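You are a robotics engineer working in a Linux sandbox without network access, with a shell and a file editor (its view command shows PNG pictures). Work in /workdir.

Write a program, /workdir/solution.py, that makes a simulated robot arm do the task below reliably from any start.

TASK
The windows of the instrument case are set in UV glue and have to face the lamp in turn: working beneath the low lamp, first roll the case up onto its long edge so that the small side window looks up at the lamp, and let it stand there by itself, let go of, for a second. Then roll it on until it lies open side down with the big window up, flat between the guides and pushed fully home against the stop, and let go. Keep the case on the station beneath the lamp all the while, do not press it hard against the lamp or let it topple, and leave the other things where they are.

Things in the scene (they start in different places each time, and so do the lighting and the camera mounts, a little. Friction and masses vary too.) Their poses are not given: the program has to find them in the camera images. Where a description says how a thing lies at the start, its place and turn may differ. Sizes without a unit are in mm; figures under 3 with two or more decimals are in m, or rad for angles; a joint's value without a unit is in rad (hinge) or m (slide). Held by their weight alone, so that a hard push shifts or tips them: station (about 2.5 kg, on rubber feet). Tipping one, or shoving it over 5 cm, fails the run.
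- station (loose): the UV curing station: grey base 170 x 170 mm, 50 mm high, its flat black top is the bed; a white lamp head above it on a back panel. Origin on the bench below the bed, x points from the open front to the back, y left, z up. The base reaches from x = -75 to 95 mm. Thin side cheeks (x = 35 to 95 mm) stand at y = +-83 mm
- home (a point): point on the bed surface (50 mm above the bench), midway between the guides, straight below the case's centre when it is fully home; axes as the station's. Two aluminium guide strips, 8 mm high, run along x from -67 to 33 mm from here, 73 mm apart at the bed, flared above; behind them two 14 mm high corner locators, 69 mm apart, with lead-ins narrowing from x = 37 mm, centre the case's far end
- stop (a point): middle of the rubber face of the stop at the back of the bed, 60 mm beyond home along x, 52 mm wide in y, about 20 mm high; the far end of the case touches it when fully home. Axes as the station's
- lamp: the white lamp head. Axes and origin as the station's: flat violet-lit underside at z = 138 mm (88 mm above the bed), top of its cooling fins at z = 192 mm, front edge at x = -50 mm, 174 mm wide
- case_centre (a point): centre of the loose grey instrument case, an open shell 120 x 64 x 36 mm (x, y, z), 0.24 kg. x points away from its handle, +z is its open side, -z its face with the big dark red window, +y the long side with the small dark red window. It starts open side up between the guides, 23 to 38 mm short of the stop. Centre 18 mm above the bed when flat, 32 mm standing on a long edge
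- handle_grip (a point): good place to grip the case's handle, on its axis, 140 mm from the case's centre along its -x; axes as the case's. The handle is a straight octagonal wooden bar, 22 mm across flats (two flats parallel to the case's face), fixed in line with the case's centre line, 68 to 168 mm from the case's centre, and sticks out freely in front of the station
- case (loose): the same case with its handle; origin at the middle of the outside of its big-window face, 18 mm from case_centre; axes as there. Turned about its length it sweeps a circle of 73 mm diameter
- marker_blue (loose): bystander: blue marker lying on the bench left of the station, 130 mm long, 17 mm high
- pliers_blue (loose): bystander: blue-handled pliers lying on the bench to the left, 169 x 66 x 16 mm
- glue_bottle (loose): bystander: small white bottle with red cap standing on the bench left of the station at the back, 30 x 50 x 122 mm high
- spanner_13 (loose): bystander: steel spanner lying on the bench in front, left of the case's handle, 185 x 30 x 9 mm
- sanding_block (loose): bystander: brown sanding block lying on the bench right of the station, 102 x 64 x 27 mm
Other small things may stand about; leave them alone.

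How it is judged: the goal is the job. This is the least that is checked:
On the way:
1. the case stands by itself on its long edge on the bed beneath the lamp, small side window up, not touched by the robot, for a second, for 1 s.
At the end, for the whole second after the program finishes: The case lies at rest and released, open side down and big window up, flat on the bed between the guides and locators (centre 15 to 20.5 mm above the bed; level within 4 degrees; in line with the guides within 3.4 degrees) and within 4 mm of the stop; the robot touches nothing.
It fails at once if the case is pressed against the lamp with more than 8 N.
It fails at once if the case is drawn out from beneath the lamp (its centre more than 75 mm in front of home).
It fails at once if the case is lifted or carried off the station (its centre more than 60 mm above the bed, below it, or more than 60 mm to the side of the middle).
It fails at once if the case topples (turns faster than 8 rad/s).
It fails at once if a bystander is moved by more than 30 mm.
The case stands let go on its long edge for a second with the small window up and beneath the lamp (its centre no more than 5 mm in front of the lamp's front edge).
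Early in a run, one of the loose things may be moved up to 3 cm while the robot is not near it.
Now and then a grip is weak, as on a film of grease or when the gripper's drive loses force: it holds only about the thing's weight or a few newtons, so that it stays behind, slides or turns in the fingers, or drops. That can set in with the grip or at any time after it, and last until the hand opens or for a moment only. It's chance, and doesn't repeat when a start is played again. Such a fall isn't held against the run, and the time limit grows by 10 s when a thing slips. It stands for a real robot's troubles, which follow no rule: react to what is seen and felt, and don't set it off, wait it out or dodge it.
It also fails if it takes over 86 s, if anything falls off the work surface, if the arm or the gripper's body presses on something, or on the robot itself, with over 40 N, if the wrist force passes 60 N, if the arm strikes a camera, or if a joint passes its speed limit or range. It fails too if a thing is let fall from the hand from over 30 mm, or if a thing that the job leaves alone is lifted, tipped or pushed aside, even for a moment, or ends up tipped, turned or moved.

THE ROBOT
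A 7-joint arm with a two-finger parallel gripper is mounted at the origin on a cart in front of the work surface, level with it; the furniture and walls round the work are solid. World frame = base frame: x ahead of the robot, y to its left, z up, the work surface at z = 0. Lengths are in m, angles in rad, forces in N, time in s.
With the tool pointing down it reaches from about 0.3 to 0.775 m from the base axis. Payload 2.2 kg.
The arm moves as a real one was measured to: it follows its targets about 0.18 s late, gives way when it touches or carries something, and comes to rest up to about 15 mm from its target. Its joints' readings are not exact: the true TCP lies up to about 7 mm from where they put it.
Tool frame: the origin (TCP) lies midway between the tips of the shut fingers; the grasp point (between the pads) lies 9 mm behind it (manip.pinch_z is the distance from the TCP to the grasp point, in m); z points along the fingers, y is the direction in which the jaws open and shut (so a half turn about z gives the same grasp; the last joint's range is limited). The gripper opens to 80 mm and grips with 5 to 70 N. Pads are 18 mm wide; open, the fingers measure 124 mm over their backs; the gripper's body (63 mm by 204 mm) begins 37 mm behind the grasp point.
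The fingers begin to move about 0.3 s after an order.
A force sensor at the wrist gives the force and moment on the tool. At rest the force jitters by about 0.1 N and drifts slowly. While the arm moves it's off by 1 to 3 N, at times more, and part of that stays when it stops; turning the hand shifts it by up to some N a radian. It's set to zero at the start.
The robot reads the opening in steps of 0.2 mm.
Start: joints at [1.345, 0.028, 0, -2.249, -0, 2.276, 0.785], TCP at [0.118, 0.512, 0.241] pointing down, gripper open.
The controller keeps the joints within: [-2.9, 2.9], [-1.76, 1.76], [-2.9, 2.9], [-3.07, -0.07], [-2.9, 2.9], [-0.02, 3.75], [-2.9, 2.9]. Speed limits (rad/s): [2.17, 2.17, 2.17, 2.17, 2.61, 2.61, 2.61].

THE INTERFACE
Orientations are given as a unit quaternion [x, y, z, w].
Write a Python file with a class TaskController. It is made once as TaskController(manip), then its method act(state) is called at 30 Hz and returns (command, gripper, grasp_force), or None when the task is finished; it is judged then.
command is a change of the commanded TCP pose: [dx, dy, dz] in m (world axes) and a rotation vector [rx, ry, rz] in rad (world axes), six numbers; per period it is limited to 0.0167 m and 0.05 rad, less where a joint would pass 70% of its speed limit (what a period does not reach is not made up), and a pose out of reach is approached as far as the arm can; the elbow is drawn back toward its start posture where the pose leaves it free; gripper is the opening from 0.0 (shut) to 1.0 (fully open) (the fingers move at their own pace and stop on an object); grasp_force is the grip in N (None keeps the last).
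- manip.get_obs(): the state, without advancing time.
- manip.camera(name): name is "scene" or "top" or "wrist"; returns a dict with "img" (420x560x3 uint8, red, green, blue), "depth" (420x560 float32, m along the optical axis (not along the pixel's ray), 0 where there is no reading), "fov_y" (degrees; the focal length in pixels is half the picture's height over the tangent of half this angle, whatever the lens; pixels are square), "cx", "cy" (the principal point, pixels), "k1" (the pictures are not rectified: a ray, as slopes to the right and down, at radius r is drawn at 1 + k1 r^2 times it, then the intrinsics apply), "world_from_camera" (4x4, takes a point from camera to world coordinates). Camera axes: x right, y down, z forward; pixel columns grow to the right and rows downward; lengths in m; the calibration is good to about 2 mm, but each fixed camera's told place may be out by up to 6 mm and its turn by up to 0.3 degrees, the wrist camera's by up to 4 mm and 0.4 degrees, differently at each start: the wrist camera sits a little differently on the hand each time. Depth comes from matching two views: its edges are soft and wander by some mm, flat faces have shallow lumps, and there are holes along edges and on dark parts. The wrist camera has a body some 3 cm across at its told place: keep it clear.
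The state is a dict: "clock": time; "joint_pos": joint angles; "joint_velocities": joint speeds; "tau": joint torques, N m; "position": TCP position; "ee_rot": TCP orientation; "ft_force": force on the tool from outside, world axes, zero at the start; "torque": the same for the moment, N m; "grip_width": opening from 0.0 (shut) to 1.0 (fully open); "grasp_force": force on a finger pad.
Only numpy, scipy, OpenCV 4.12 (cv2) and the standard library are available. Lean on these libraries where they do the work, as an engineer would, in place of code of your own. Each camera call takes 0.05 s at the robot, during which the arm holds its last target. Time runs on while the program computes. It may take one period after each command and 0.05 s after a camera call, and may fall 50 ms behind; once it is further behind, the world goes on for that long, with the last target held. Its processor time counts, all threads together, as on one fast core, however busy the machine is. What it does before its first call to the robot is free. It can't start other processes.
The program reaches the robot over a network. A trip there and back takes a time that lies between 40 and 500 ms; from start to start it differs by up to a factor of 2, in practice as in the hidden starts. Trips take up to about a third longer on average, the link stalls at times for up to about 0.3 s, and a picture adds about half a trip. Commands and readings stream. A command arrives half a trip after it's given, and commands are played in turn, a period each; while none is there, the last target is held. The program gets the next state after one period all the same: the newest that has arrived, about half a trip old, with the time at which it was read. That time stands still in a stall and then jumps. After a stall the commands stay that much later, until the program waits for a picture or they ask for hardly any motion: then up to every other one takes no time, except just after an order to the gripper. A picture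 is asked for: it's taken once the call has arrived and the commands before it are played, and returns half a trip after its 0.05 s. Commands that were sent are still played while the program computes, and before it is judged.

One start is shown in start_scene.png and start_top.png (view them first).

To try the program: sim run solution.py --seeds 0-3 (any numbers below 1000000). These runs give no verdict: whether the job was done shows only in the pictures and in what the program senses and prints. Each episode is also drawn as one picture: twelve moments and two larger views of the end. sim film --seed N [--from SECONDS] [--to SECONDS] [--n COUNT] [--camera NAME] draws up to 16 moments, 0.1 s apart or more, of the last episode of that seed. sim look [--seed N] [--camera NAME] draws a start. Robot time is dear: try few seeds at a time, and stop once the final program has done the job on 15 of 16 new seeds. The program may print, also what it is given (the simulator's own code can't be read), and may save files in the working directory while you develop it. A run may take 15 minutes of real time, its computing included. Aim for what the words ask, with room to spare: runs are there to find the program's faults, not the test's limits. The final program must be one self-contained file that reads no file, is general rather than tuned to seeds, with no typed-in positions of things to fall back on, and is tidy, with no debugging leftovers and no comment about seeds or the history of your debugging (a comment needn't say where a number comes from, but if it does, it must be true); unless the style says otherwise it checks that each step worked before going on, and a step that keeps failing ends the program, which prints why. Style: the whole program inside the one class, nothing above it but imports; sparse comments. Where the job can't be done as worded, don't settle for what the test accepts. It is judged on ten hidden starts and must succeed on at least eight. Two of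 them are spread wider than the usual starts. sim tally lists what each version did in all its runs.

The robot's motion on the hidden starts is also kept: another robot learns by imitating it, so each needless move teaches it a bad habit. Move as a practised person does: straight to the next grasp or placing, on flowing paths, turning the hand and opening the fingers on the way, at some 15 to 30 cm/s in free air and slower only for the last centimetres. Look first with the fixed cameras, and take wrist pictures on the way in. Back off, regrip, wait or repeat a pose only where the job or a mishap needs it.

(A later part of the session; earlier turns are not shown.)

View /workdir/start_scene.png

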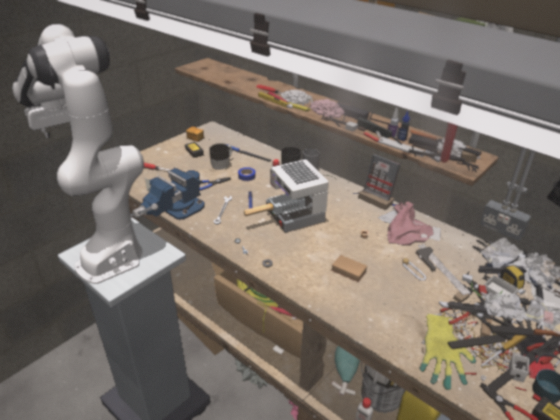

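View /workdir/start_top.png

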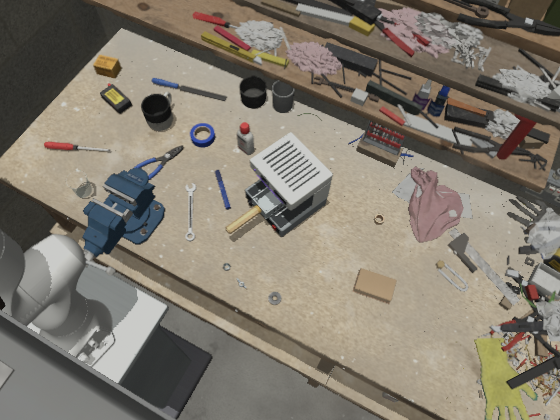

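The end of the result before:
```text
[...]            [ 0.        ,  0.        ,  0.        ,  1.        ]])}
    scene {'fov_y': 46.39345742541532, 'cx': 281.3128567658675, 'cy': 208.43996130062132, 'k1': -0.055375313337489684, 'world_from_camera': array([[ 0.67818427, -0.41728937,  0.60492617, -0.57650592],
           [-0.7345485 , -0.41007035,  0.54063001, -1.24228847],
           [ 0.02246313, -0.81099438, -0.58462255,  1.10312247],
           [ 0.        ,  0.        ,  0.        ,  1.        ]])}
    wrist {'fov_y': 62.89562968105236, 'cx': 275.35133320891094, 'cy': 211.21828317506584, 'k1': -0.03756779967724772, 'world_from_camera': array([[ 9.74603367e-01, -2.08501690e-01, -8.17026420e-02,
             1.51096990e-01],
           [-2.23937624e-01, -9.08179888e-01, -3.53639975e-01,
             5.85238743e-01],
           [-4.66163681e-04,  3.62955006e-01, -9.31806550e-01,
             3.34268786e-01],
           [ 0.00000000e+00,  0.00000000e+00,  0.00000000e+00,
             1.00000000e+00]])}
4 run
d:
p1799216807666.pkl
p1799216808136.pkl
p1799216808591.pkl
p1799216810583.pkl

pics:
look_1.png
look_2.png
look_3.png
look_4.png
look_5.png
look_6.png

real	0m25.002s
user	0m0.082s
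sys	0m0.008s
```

```bash
cd /workdir; cat > u.py <<'E'
import numpy as np, cv2, pickle, glob
def cloud(c):
    h,w=c['depth'].shape; f=h/2/np.tan(np.radians(c['fov_y'])/2)
    u,v=np.meshgrid(np.arange(w),np.arange(h))
    xd=(u-c['cx'])/f; yd=(v-c['cy'])/f; x,y=xd,yd
    for _ in range(5):
        k=1+c['k1']*(x*x+y*y); x=xd/k; y=yd/k
    d=c['depth']; T=c['world_from_camera']
    return np.stack([x*d,y*d,d],-1)@T[:3,:3].T+T[:3,3], d>0
def ortho(P,col,a,b,ra,rb,s,key):
    W=int((ra[1]-ra[0])*s);H=int((rb[1]-rb[0])*s)
    im=np.zeros((H,W,3),np.uint8)
    o=np.argsort(key);P=P[o];col=col[o]
    u=((P[:,a]-ra[0])*s).astype(int);v=((rb[1]-P[:,b])*s).astype(int)
    k=(u>=0)&(u<W-1)&(v>=0)&(v<H-1)
    for du in(0,1):
        for dv in (0,1): im[v[k]+dv,u[k]+du]=col[k]
    return im
E
python3 -c "
from u import *
rows=[]
for f in sorted(glob.glob('d/p*.pkl'))[:3]:
    d=pickle.load(open(f,'rb')); c=d['top']; P,ok=cloud(c)
    col=c['img'][ok][:,::-1];P=P[ok]
    k=P[:,2]<.25
    a=ortho(P[k],col[k],0,1,(.1,.9),(-.5,.5),500,P[k,2])
    hc=cv2.applyColorMap(np.clip(P[k,2]/.2*255,0,255).astype(np.uint8)[:,None],cv2.COLORMAP_JET)[:,0]
    b=ortho(P[k],hc,0,1,(.1,.9),(-.5,.5),500,P[k,2])
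    im=cv2.resize(c['img'][130:255,210:350,::-1],None,fx=4,fy=4,interpolation=cv2.INTER_CUBIC)
    P,ok=cloud(c)
    z=cv2.applyColorMap(np.clip(P[...,2]*ok/.2*255,0,255).astype(np.uint8),cv2.COLORMAP_JET)
    z=cv2.resize(z[130:255,210:350],None,fx=4,fy=4,interpolation=0)
    rows.append(np.hstack([a,b,im,z]))
cv2.imwrite('m.png',np.vstack(rows))
"
```

View /workdir/m.png

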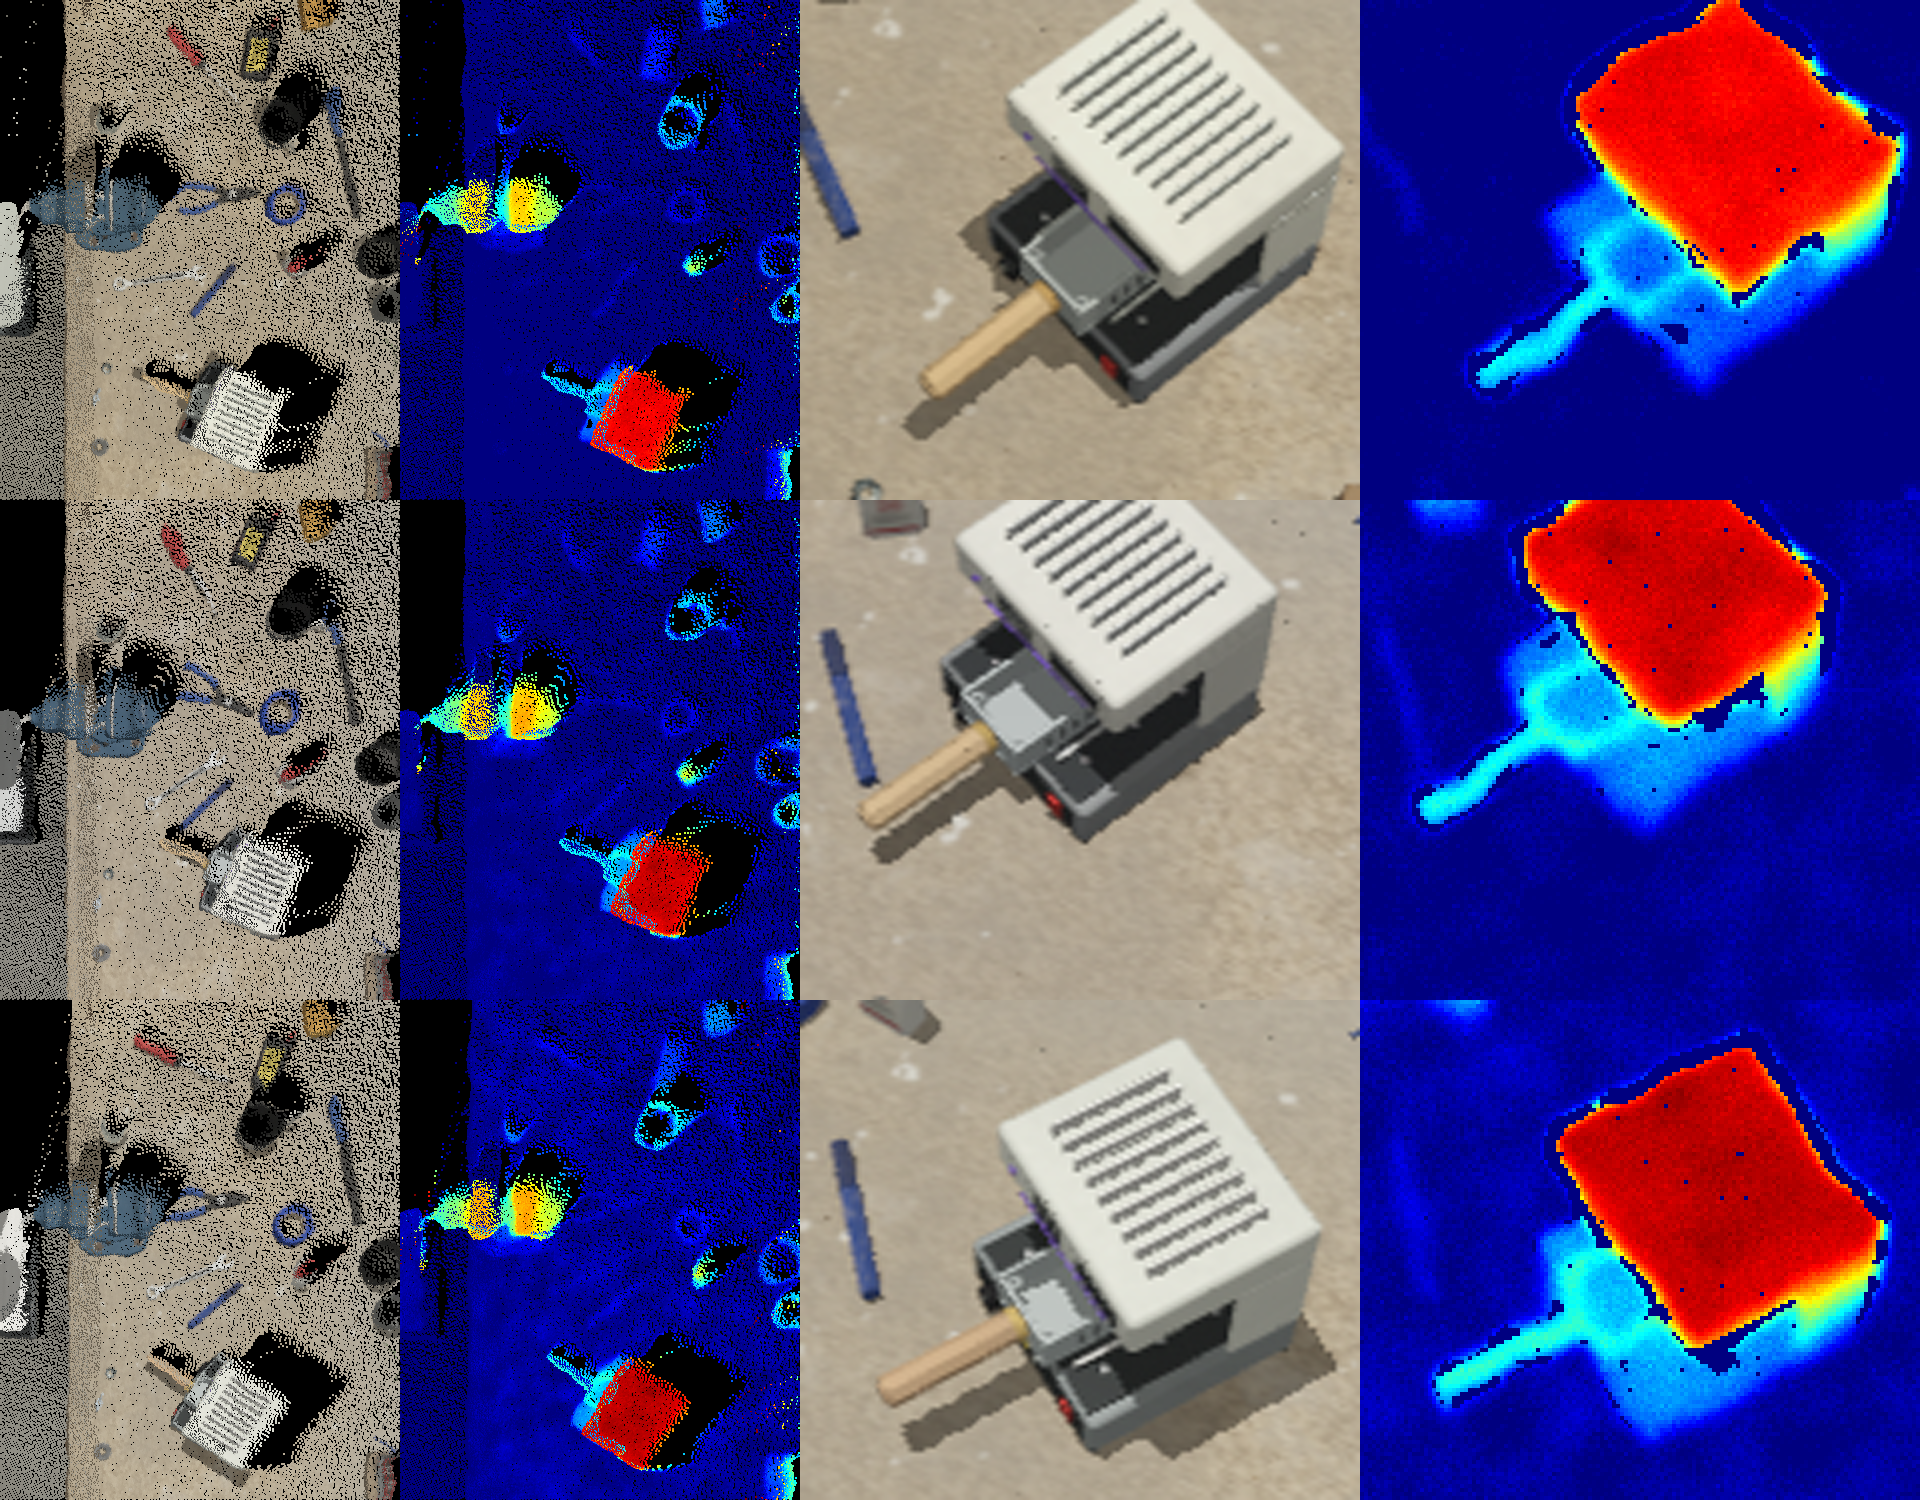

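```bash
cd /workdir; cat > kin.py <<'E'
import numpy as np
from scipy.spatial.transform import Rotation as Rot
A=[0,0,0,.0825,-.0825,0,.088];D=[.333,0,.316,0,.384,0,0];AL=np.array([0,-1,1,1,-1,1,1])*np.pi/2
q0=np.array([1.345,.028,0,-2.249,0,2.276,.785])
def fk(q):
    T=np.eye(4);F=[]
    for a,d,al,t in zip(A,D,AL,q):
        c,s,ca,sa=np.cos(t),np.sin(t),np.cos(al),np.sin(al)
        T=T@np.array([[c,-s,0,a],[s*ca,c*ca,-sa,-d*sa],[s*sa,c*sa,ca,d*ca],[0,0,0,1]]);F.append(T)
    E=np.eye(4);E[:3,:3]=Rot.from_euler('z',-np.pi/4).as_matrix();E[2,3]=.107+.1122
    T=T@E
    J=np.array([np.r_[np.cross(f[:3,2],T[:3,3]-f[:3,3]),f[:3,2]] for f in F]).T
    return T,J,F
def ik(q,p,R,null=.1,n=200):
    for i in range(n):
        T,J,F=fk(q);e=np.r_[p-T[:3,3],Rot.from_matrix(R@T[:3,:3].T).as_rotvec()]
        e/=max(1,np.linalg.norm(e)/.1);Ji=np.linalg.pinv(J)
        q=q+Ji@e+null*(np.eye(7)-Ji@J)@(q0-q)
    return q
if __name__=='__main__':
    np.set_printoptions(precision=2,suppress=True)
    print(fk(q0)[0])
    for null in (0,.1):
      for flip in(1,):
        for yaw in(-.9,-.7,-.5,-.3,-.1):
            p=np.array([.57,-.32,.07])-.17*np.array([np.cos(yaw),np.sin(yaw),0])
            q=np.array([-.5,.3,0,-2.3,0,2.6,.785-np.pi*flip])
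            for t in(-45,45):
                R=Rot.from_euler('ZXZ',[yaw,np.pi+np.radians(t),np.pi*flip]).as_matrix() 
                qq=ik(q,p,R,null);print(null,flip,yaw,t,qq,fk(qq)[2][4][:3,3],fk(qq)[2][3][:3,3])
E
python3 kin.py
```

```text
[[ 0.22  0.97 -0.    0.12]
 [ 0.97 -0.22 -0.    0.51]
 [-0.   -0.   -1.    0.24]
 [ 0.    0.    0.    1.  ]]
0 1 -0.9 -45 [ 0.02  0.59 -0.22 -1.98 -0.49  1.95 -1.32] [ 0.52 -0.09  0.28] [ 0.24 -0.01  0.55]
0 1 -0.9 45 [-1.06  0.41  0.52 -2.39  1.38  2.59 -3.32] [ 0.35 -0.21  0.28] [ 0.13 -0.15  0.59]
0 1 -0.7 -45 [ 0.03  0.51 -0.26 -2.15 -0.66  2.11 -1.37] [ 0.47 -0.1   0.28] [ 0.22 -0.01  0.57]
0 1 -0.7 45 [-1.05  0.41  0.4  -2.36  1.1   2.42 -3.3 ] [ 0.33 -0.26  0.28] [ 0.13 -0.15  0.59]
0 1 -0.5 -45 [ 0.03  0.44 -0.32 -2.28 -0.87  2.28 -1.41] [ 0.43 -0.12  0.28] [ 0.21 -0.02  0.58]
0 1 -0.5 45 [-1.05  0.45  0.31 -2.27  0.85  2.25 -3.31] [ 0.33 -0.31  0.28] [ 0.13 -0.17  0.58]
0 1 -0.3 -45 [ 0.03  0.41 -0.42 -2.36 -1.12  2.44 -1.41] [ 0.39 -0.15  0.28] [ 0.2  -0.03  0.59]
0 1 -0.3 45 [-1.04  0.51  0.24 -2.13  0.65  2.09 -3.35] [ 0.33 -0.35  0.28] [ 0.13 -0.18  0.57]
0 1 -0.1 -45 [ 0.04  0.42 -0.55 -2.39 -1.41  2.61 -1.39] [ 0.36 -0.19  0.28] [ 0.19 -0.03  0.59]
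0 1 -0.1 45 [-1.04  0.6   0.2  -1.95  0.47  1.93 -3.4 ] [ 0.35 -0.4   0.28] [ 0.14 -0.2   0.55]
0.1 1 -0.9 -45 [ 0.17  0.62 -0.38 -1.98 -0.39  1.99 -1.39] [ 0.51 -0.08  0.28] [0.25 0.01 0.55]
0.1 1 -0.9 45 [ 0.13  0.46 -0.69 -2.38  1.65  2.17 -3.35] [ 0.35 -0.21  0.28] [ 0.2  -0.03  0.59]
0.1 1 -0.7 -45 [ 0.22  0.54 -0.45 -2.16 -0.56  2.17 -1.44] [ 0.47 -0.09  0.27] [0.23 0.01 0.57]
0.1 1 -0.7 45 [-0.14  0.44 -0.52 -2.33  1.37  2.11 -3.41] [ 0.34 -0.26  0.28] [ 0.19 -0.07  0.59]
0.1 1 -0.5 -45 [ 0.25  0.49 -0.54 -2.29 -0.76  2.35 -1.48] [ 0.42 -0.12  0.27] [0.21 0.01 0.58]
0.1 1 -0.5 45 [-0.38  0.47 -0.38 -2.23  1.11  2.04 -3.45] [ 0.34 -0.31  0.28] [ 0.18 -0.11  0.58]
0.1 1 -0.3 -45 [ 0.27  0.47 -0.66 -2.38 -1.01  2.53 -1.48] [ 0.39 -0.15  0.27] [0.21 0.01 0.59]
0.1 1 -0.3 45 [-0.58  0.52 -0.24 -2.1   0.86  1.95 -3.48] [ 0.34 -0.35  0.28] [ 0.18 -0.14  0.57]
0.1 1 -0.1 -45 [ 0.28  0.5  -0.78 -2.4  -1.31  2.73 -1.42] [ 0.36 -0.19  0.28] [ 0.21 -0.    0.58]
0.1 1 -0.1 45 [-0.75  0.6  -0.1  -1.94  0.63  1.86 -3.5 ] [ 0.36 -0.4   0.28] [ 0.17 -0.17  0.55]
```

```bash
cd /workdir; cat > probe2.py <<'E'
import numpy as np, pickle, time, cv2
from scipy.spatial.transform import Rotation as Rot
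def cloud(c):
    h,w=c['depth'].shape; f=h/2/np.tan(np.radians(c['fov_y'])/2)
    u,v=np.meshgrid(np.arange(w),np.arange(h))
    xd=(u-c['cx'])/f; yd=(v-c['cy'])/f; x,y=xd,yd
    for _ in range(3):
        k=1+c['k1']*(x*x+y*y); x=xd/k; y=yd/k
    d=c['depth']; T=c['world_from_camera']
    return np.stack([x*d,y*d,d],-1)@T[:3,:3].T+T[:3,3], d>0
class TaskController:
    def __init__(s, manip):
        s.m=manip; s.g=s.run(); s.log=[]; s.pics=[]
    def act(s, st):
        s.st=st
        try: c=next(s.g)
        except StopIteration:
            pickle.dump((s.log,s.pics),open(f'/workdir/d/q{int(time.time()*1000)}.pkl','wb')); return None
        s.log.append((st,s.p.copy(),s.R.as_quat())); return c
    def pic(s,n):
        c=s.m.camera(n); s.pics.append((n,c,s.m.get_obs())); return c
    def move(s,p,R,T,hold=0,bump=0):
        p0,R0=s.p,s.R; rv=(R*R0.inv()).as_rotvec(); n=int(T*30)
        for i in range(1,n+1+int(hold*30)):
            u=min(1,i/n); u=u*u*(3-2*u)
            pp=p0+(p-p0)*u+np.array([bump,0,0])*4*u*(1-u); RR=Rot.from_rotvec(rv*u)*R0
            d=np.r_[pp-s.p,(RR*s.R.inv()).as_rotvec()]; s.p,s.R=pp,RR
            yield d,1.0,None
    def run(s):
        s.p=s.st['position'].copy(); s.R=Rot.from_quat(s.st['ee_rot'])
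        c=s.pic('top'); P,ok=cloud(c)
        m=ok&(abs(P[...,2]-.19)<.015)&(P[...,0]>.3)&(P[...,0]<.8)&(abs(P[...,1]+.2)<.4)
        n,l,stt,_=cv2.connectedComponentsWithStats(m.astype(np.uint8)); k=1+stt[1:,4].argmax()
        Q=P[l==k][:,:2]; (cx,cy),wh,a=cv2.minAreaRect(Q.astype(np.float32)); a=np.radians(a)
        a=(a+.5+np.pi/4)%(np.pi/2)-np.pi/4-.5
        print(cx,cy,wh,a)
        Z=Rot.from_euler('z',a); o=np.array([cx,cy,0])-Z.apply([.022,0,0])
        g=o+Z.apply([-.175,0,.068])
        def Rt(t): return Z*Rot.from_euler('x',np.pi+np.radians(t))
        def out(t,d): return g-Rt(t).apply([0,0,d])
        yield from s.move(out(-40,.22),Rt(-40),3.2,1,bump=.1); s.pic('wrist'); s.pic('top')
        yield from s.move(out(-45,.12),Rt(-45),.8,1); s.pic('wrist')
        yield from s.move(out(-45,.06),Rt(-45),.8,1); s.pic('wrist'); s.pic('top')
        for d in ([0,0,.003],[0,0,.003],[0,.003,0],[0,.003,0],[0,-.003,0],[0,-.003,0],[0,0,-.003],[0,0,-.003]):
            yield from s.move(s.p+d,s.R,.2,.6)
        yield from s.move(out(-45,.06)+[0,0,.04],Rt(-45),.5,.5)
        yield from s.move(g+[0,0,.08],Rt(-45),.5,.7)
        yield from s.move(g+[0,0,.08],Rt(0),1.5,.5); s.pic('wrist'); s.pic('top')
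        yield from s.move(g+[0,0,.08],Rt(45),1.5,1); s.pic('wrist'); s.pic('top'); s.pic('scene')
        yield from s.move(out(45,.07),Rt(45),.7,1); s.pic('wrist')
        yield from s.move(s.p,s.R,.1)
E
sim run probe2.py --seeds 1-2 --film; ls d pics
```

```text
seed 1: ran (27.12 s)
  peaks (forces smoothed over 0.04 s; joint_speed as a share of its limit): {'wrist_N': 1.02, 'joint_speed': 0.46}
  printed:
    0.5685772895812988 -0.33889061212539673 (0.15949121117591858, 0.1277179718017578) -0.42731698007644603
seed 2: ran (27.17 s)
  peaks (forces smoothed over 0.04 s; joint_speed as a share of its limit): {'wrist_N': 1.09, 'joint_speed': 0.44}
  printed:
    0.5815643668174744 -0.2946843206882477 (0.16969871520996094, 0.14582261443138123) -0.5560533882225496
seed 1 drawn, picture: /workdir/pics/film_6_1.png
seed 2 drawn, picture: /workdir/pics/film_6_2.png
2 run
d:
p1799216807666.pkl
p1799216808136.pkl
p1799216808591.pkl
p1799216810583.pkl
q1799217090224.pkl
q1799217092529.pkl

pics:
film_6_1.png
film_6_2.png
look_1.png
look_2.png
look_3.png
look_4.png
look_5.png
look_6.png
```

```bash
cd /workdir; cat >> u.py <<'E'
def plot(series,W=1500,H=220):
    ims=[]
    for name,t,Y in series:
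        Y=np.asarray(Y,float).reshape(len(t),-1); t=np.asarray(t)
        im=np.full((H,W,3),255,np.uint8); lo,hi=np.nanmin(Y),np.nanmax(Y)+1e-9
        X=lambda t_:(50+(t_-t[0])/(t[-1]-t[0])*(W-60)); V=lambda y:H-15-(y-lo)/(hi-lo)*(H-30)
        st=10**np.floor(np.log10((hi-lo)/2)); st*=2 if (hi-lo)/st>10 else 1
        for y in np.arange(np.ceil(lo/st)*st,hi,st):
            cv2.line(im,(50,int(V(y))),(W,int(V(y))),(225,)*3); cv2.putText(im,f'{y:.3g}' if abs(y)>1e-9 else '0',(0,int(V(y))+4),0,.4,(0,0,0))
        for x in range(int(t[0])+1,int(t[-1])+1):
            cv2.line(im,(int(X(x)),0),(int(X(x)),H),(225,)*3); cv2.putText(im,str(x),(int(X(x)),H-2),0,.4,(0,0,0))
        for j in range(Y.shape[1]):
            cv2.polylines(im,[np.c_[X(t),V(np.nan_to_num(Y[:,j]))].astype(np.int32)],False,[(0,0,255),(0,160,0),(255,0,0),(0,0,0),(200,0,200),(0,160,220),(160,160,0)][j%7],1,cv2.LINE_AA)
        cv2.putText(im,name,(60,14),0,.5,(0,0,0)); ims.append(im)
    return np.vstack(ims)
E
python3 -c "
from u import *
from scipy.spatial.transform import Rotation as Rot
log,pics=pickle.load(open(sorted(glob.glob('d/q*'))[1],'rb'))
w=[c for n,c,s in pics if n=='wrist']
ims=[c['img'][...,::-1] for c in w]
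zs=[cv2.applyColorMap(np.clip(cloud(c)[0][...,2]*(c['depth']>0)/.2*255,0,255).astype(np.uint8),cv2.COLORMAP_JET) for c in w]
cv2.imwrite('m.png',np.vstack([np.hstack(ims[:3]),np.hstack(zs[:3]),np.hstack(ims[3:]),np.hstack(zs[3:])]))
t=[l[0]['clock'] for l in log]
P=np.array([l[0]['position'] for l in log]);C=np.array([l[1] for l in log])
er=(Rot.from_quat([l[0]['ee_rot'] for l in log])*Rot.from_quat([l[2] for l in log]).inv()).as_rotvec()
cv2.imwrite('p.png',plot([('err mm',t,np.clip((P-C)*1e3,-20,20)),('rot err deg',t,np.clip(np.degrees(er),-3,3)),('F',t,[l[0]['ft_force'] for l in log]),('M',t,[l[0]['torque'] for l in log]),('q',t,[l[0]['joint_pos'] for l in log]),('dt',t[1:],np.diff(t))],H=260))
k=(np.array(t)>8)&(np.array(t)<18);t=np.array(t)
cv2.imwrite('p2.png',plot([(n,t[k],np.c_[P[k,i],C[k,i]]*1e3) for i,n in enumerate('xyz')],H=400))
"
```

View /workdir/m.png

View /workdir/p.png

View /workdir/pics/film_6_2.png

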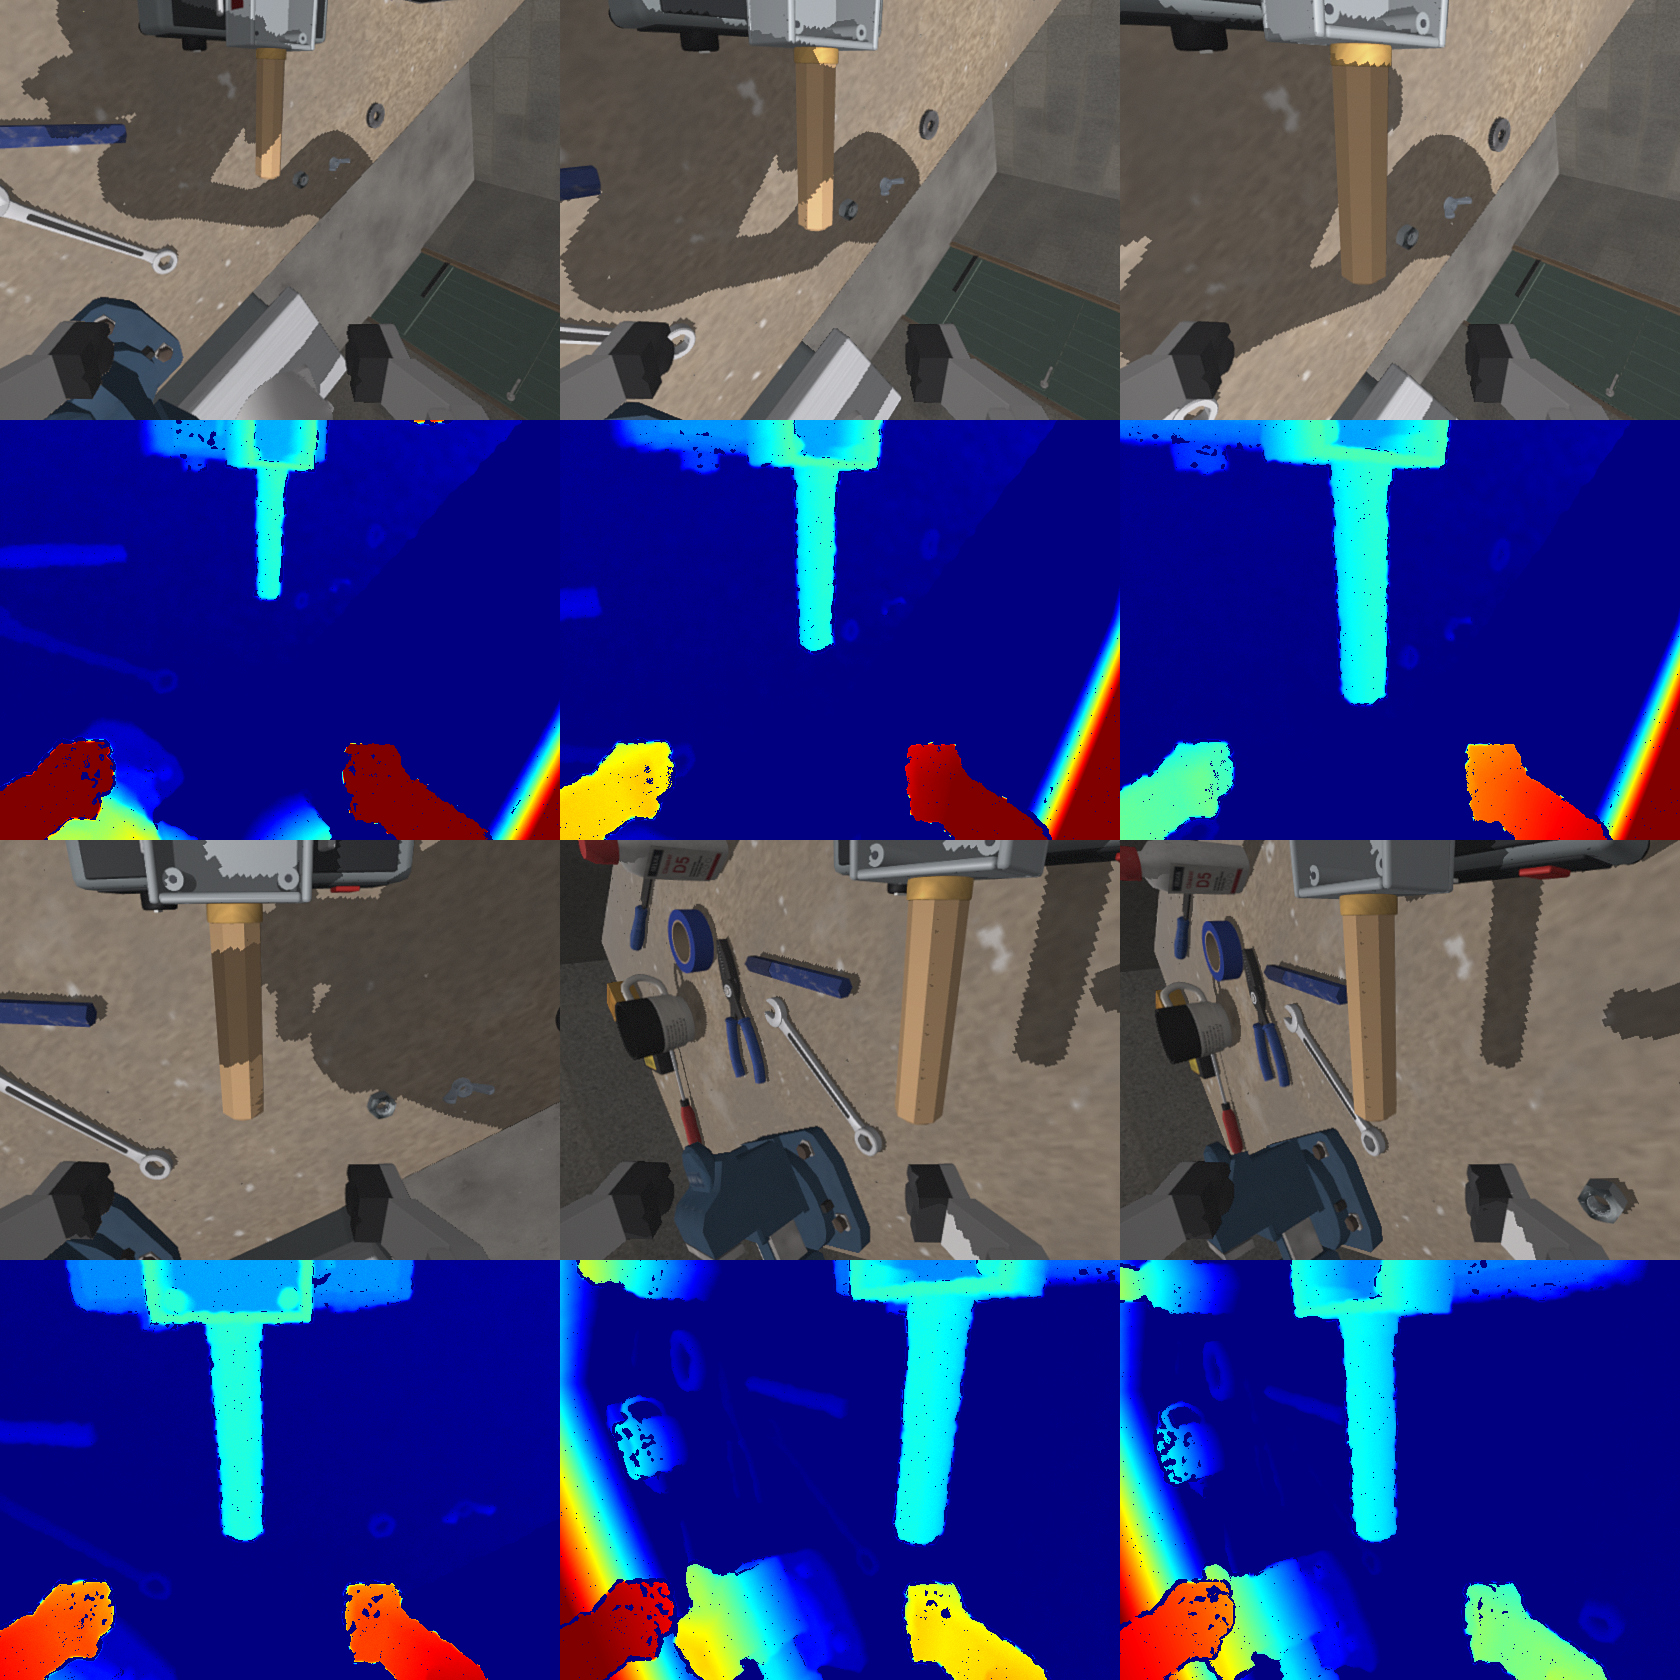

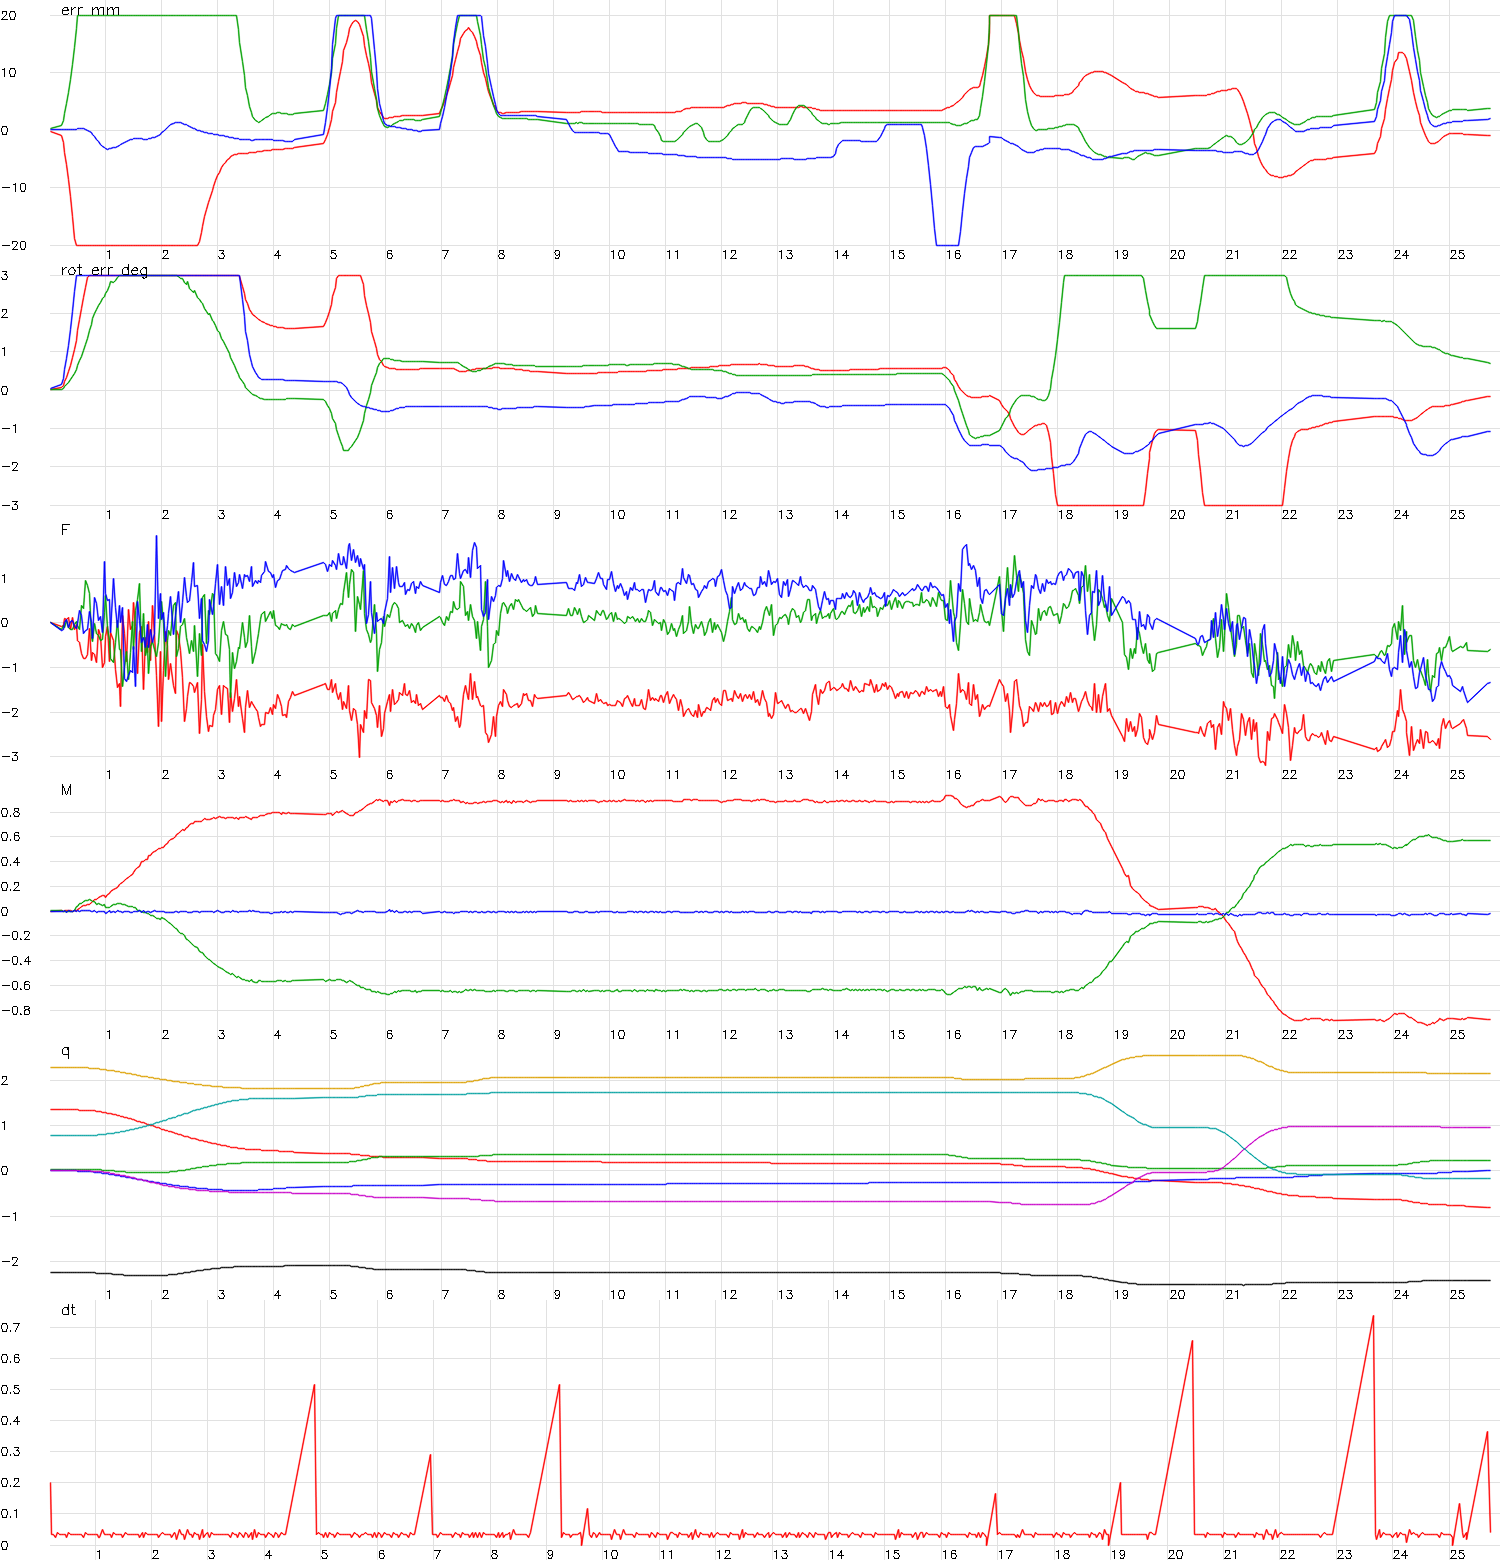

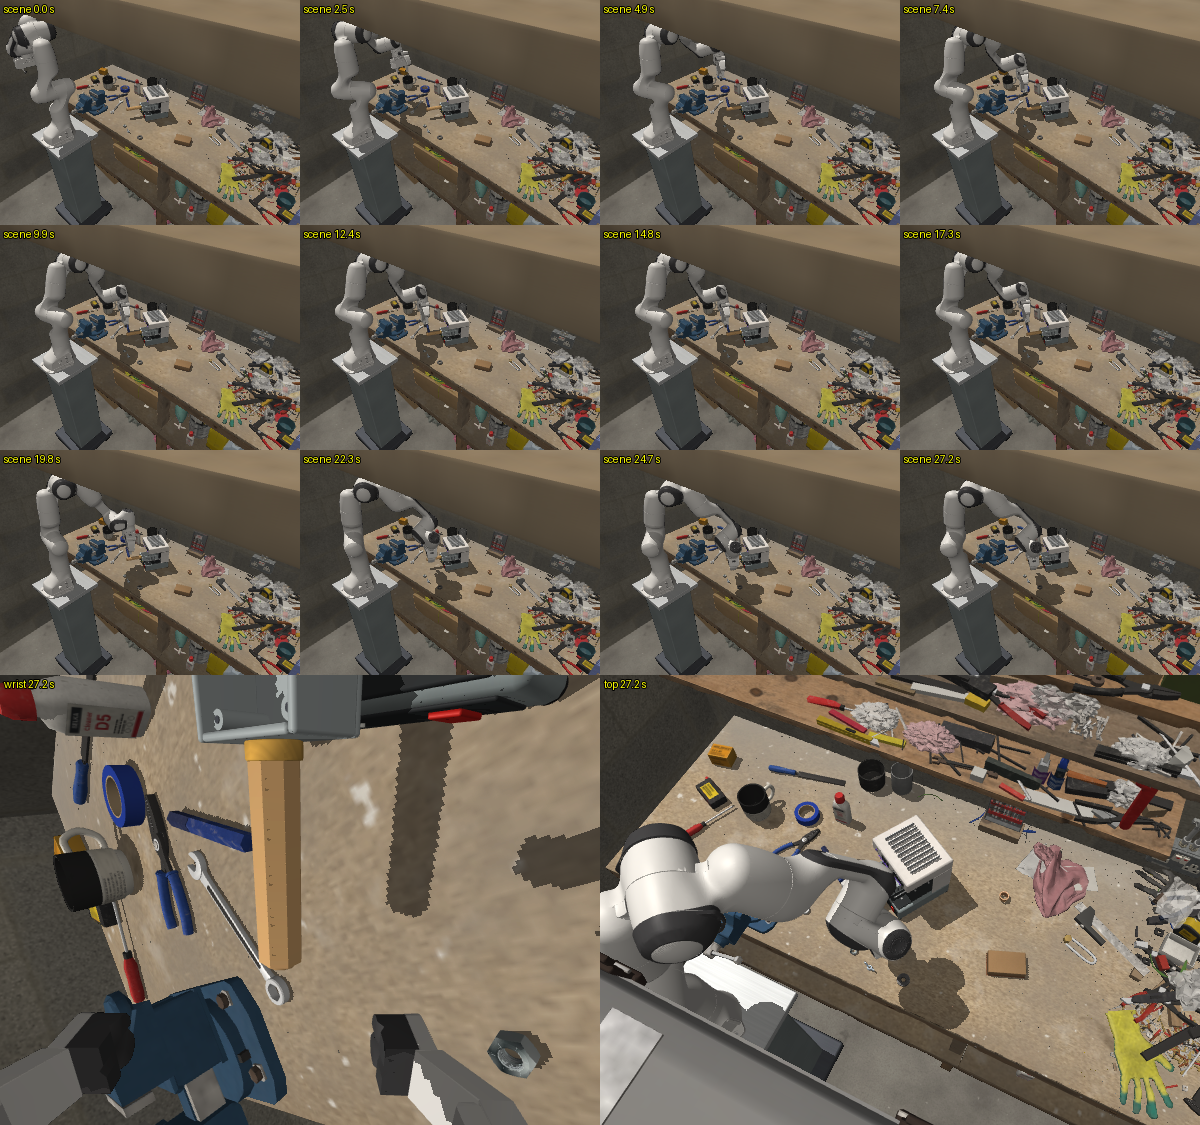

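```bash
cd /workdir; cat > ident.py <<'E'
from u import *
from kin import *
np.set_printoptions(precision=3,suppress=True,linewidth=160)
log,pics=pickle.load(open(sorted(glob.glob('d/q*'))[1],'rb'))
t=np.array([l[0]['clock'] for l in log]);Q=np.array([l[0]['joint_pos'] for l in log]);V=np.array([l[0]['joint_velocities'] for l in log]);TA=np.array([l[0]['tau'] for l in log])
print(np.abs(np.array([fk(q)[0][:3,3]-l[0]['position'] for q,l in zip(Q,log)])).max(0))
m=[4.970684,.646926,3.228604,3.587895,1.225946,1.666555,.735522,.76]
c=[[.003875,.002081,-.04762],[-.003141,-.02872,.003495],[.027518,.039252,-.066502],[-.05317,.104419,.027454],[-.011953,.041065,-.038437],[.060149,-.014117,-.010517],[.010517,-.004252,.061597],[-.007,.007,.137]]
def grav(q):
    T,J,F=fk(q);F=F+[F[-1]];g=np.zeros(7)
    for i in range(8):
        p=F[i][:3,:3]@c[i]+F[i][:3,3]
        for j in range(min(i+1,7)): g[j]+=m[i]*9.81*np.cross(F[j][:3,2],p-F[j][:3,3])[2]
    return g
G=np.array([grav(q) for q in Q])
E=[];dl=5
for i in range(len(log)):
    l=log[max(0,i-dl)]; E.append(ik(Q[i],l[1],Rot.from_quat(l[2]).as_matrix(),0,4)-Q[i])
E=np.array(E)
cv2.imwrite('p.png',plot([(f'j{j+1}: red err(crad) green vel*10 blue tau-g',t,np.clip(np.c_[E[:,j]*100,V[:,j]*10,(TA-G)[:,j]],-5,5)) for j in range(7)],H=250,W=1800))
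E
python3 ident.py
```

View /workdir/p.png

```text
[0. 0. 0.]
```

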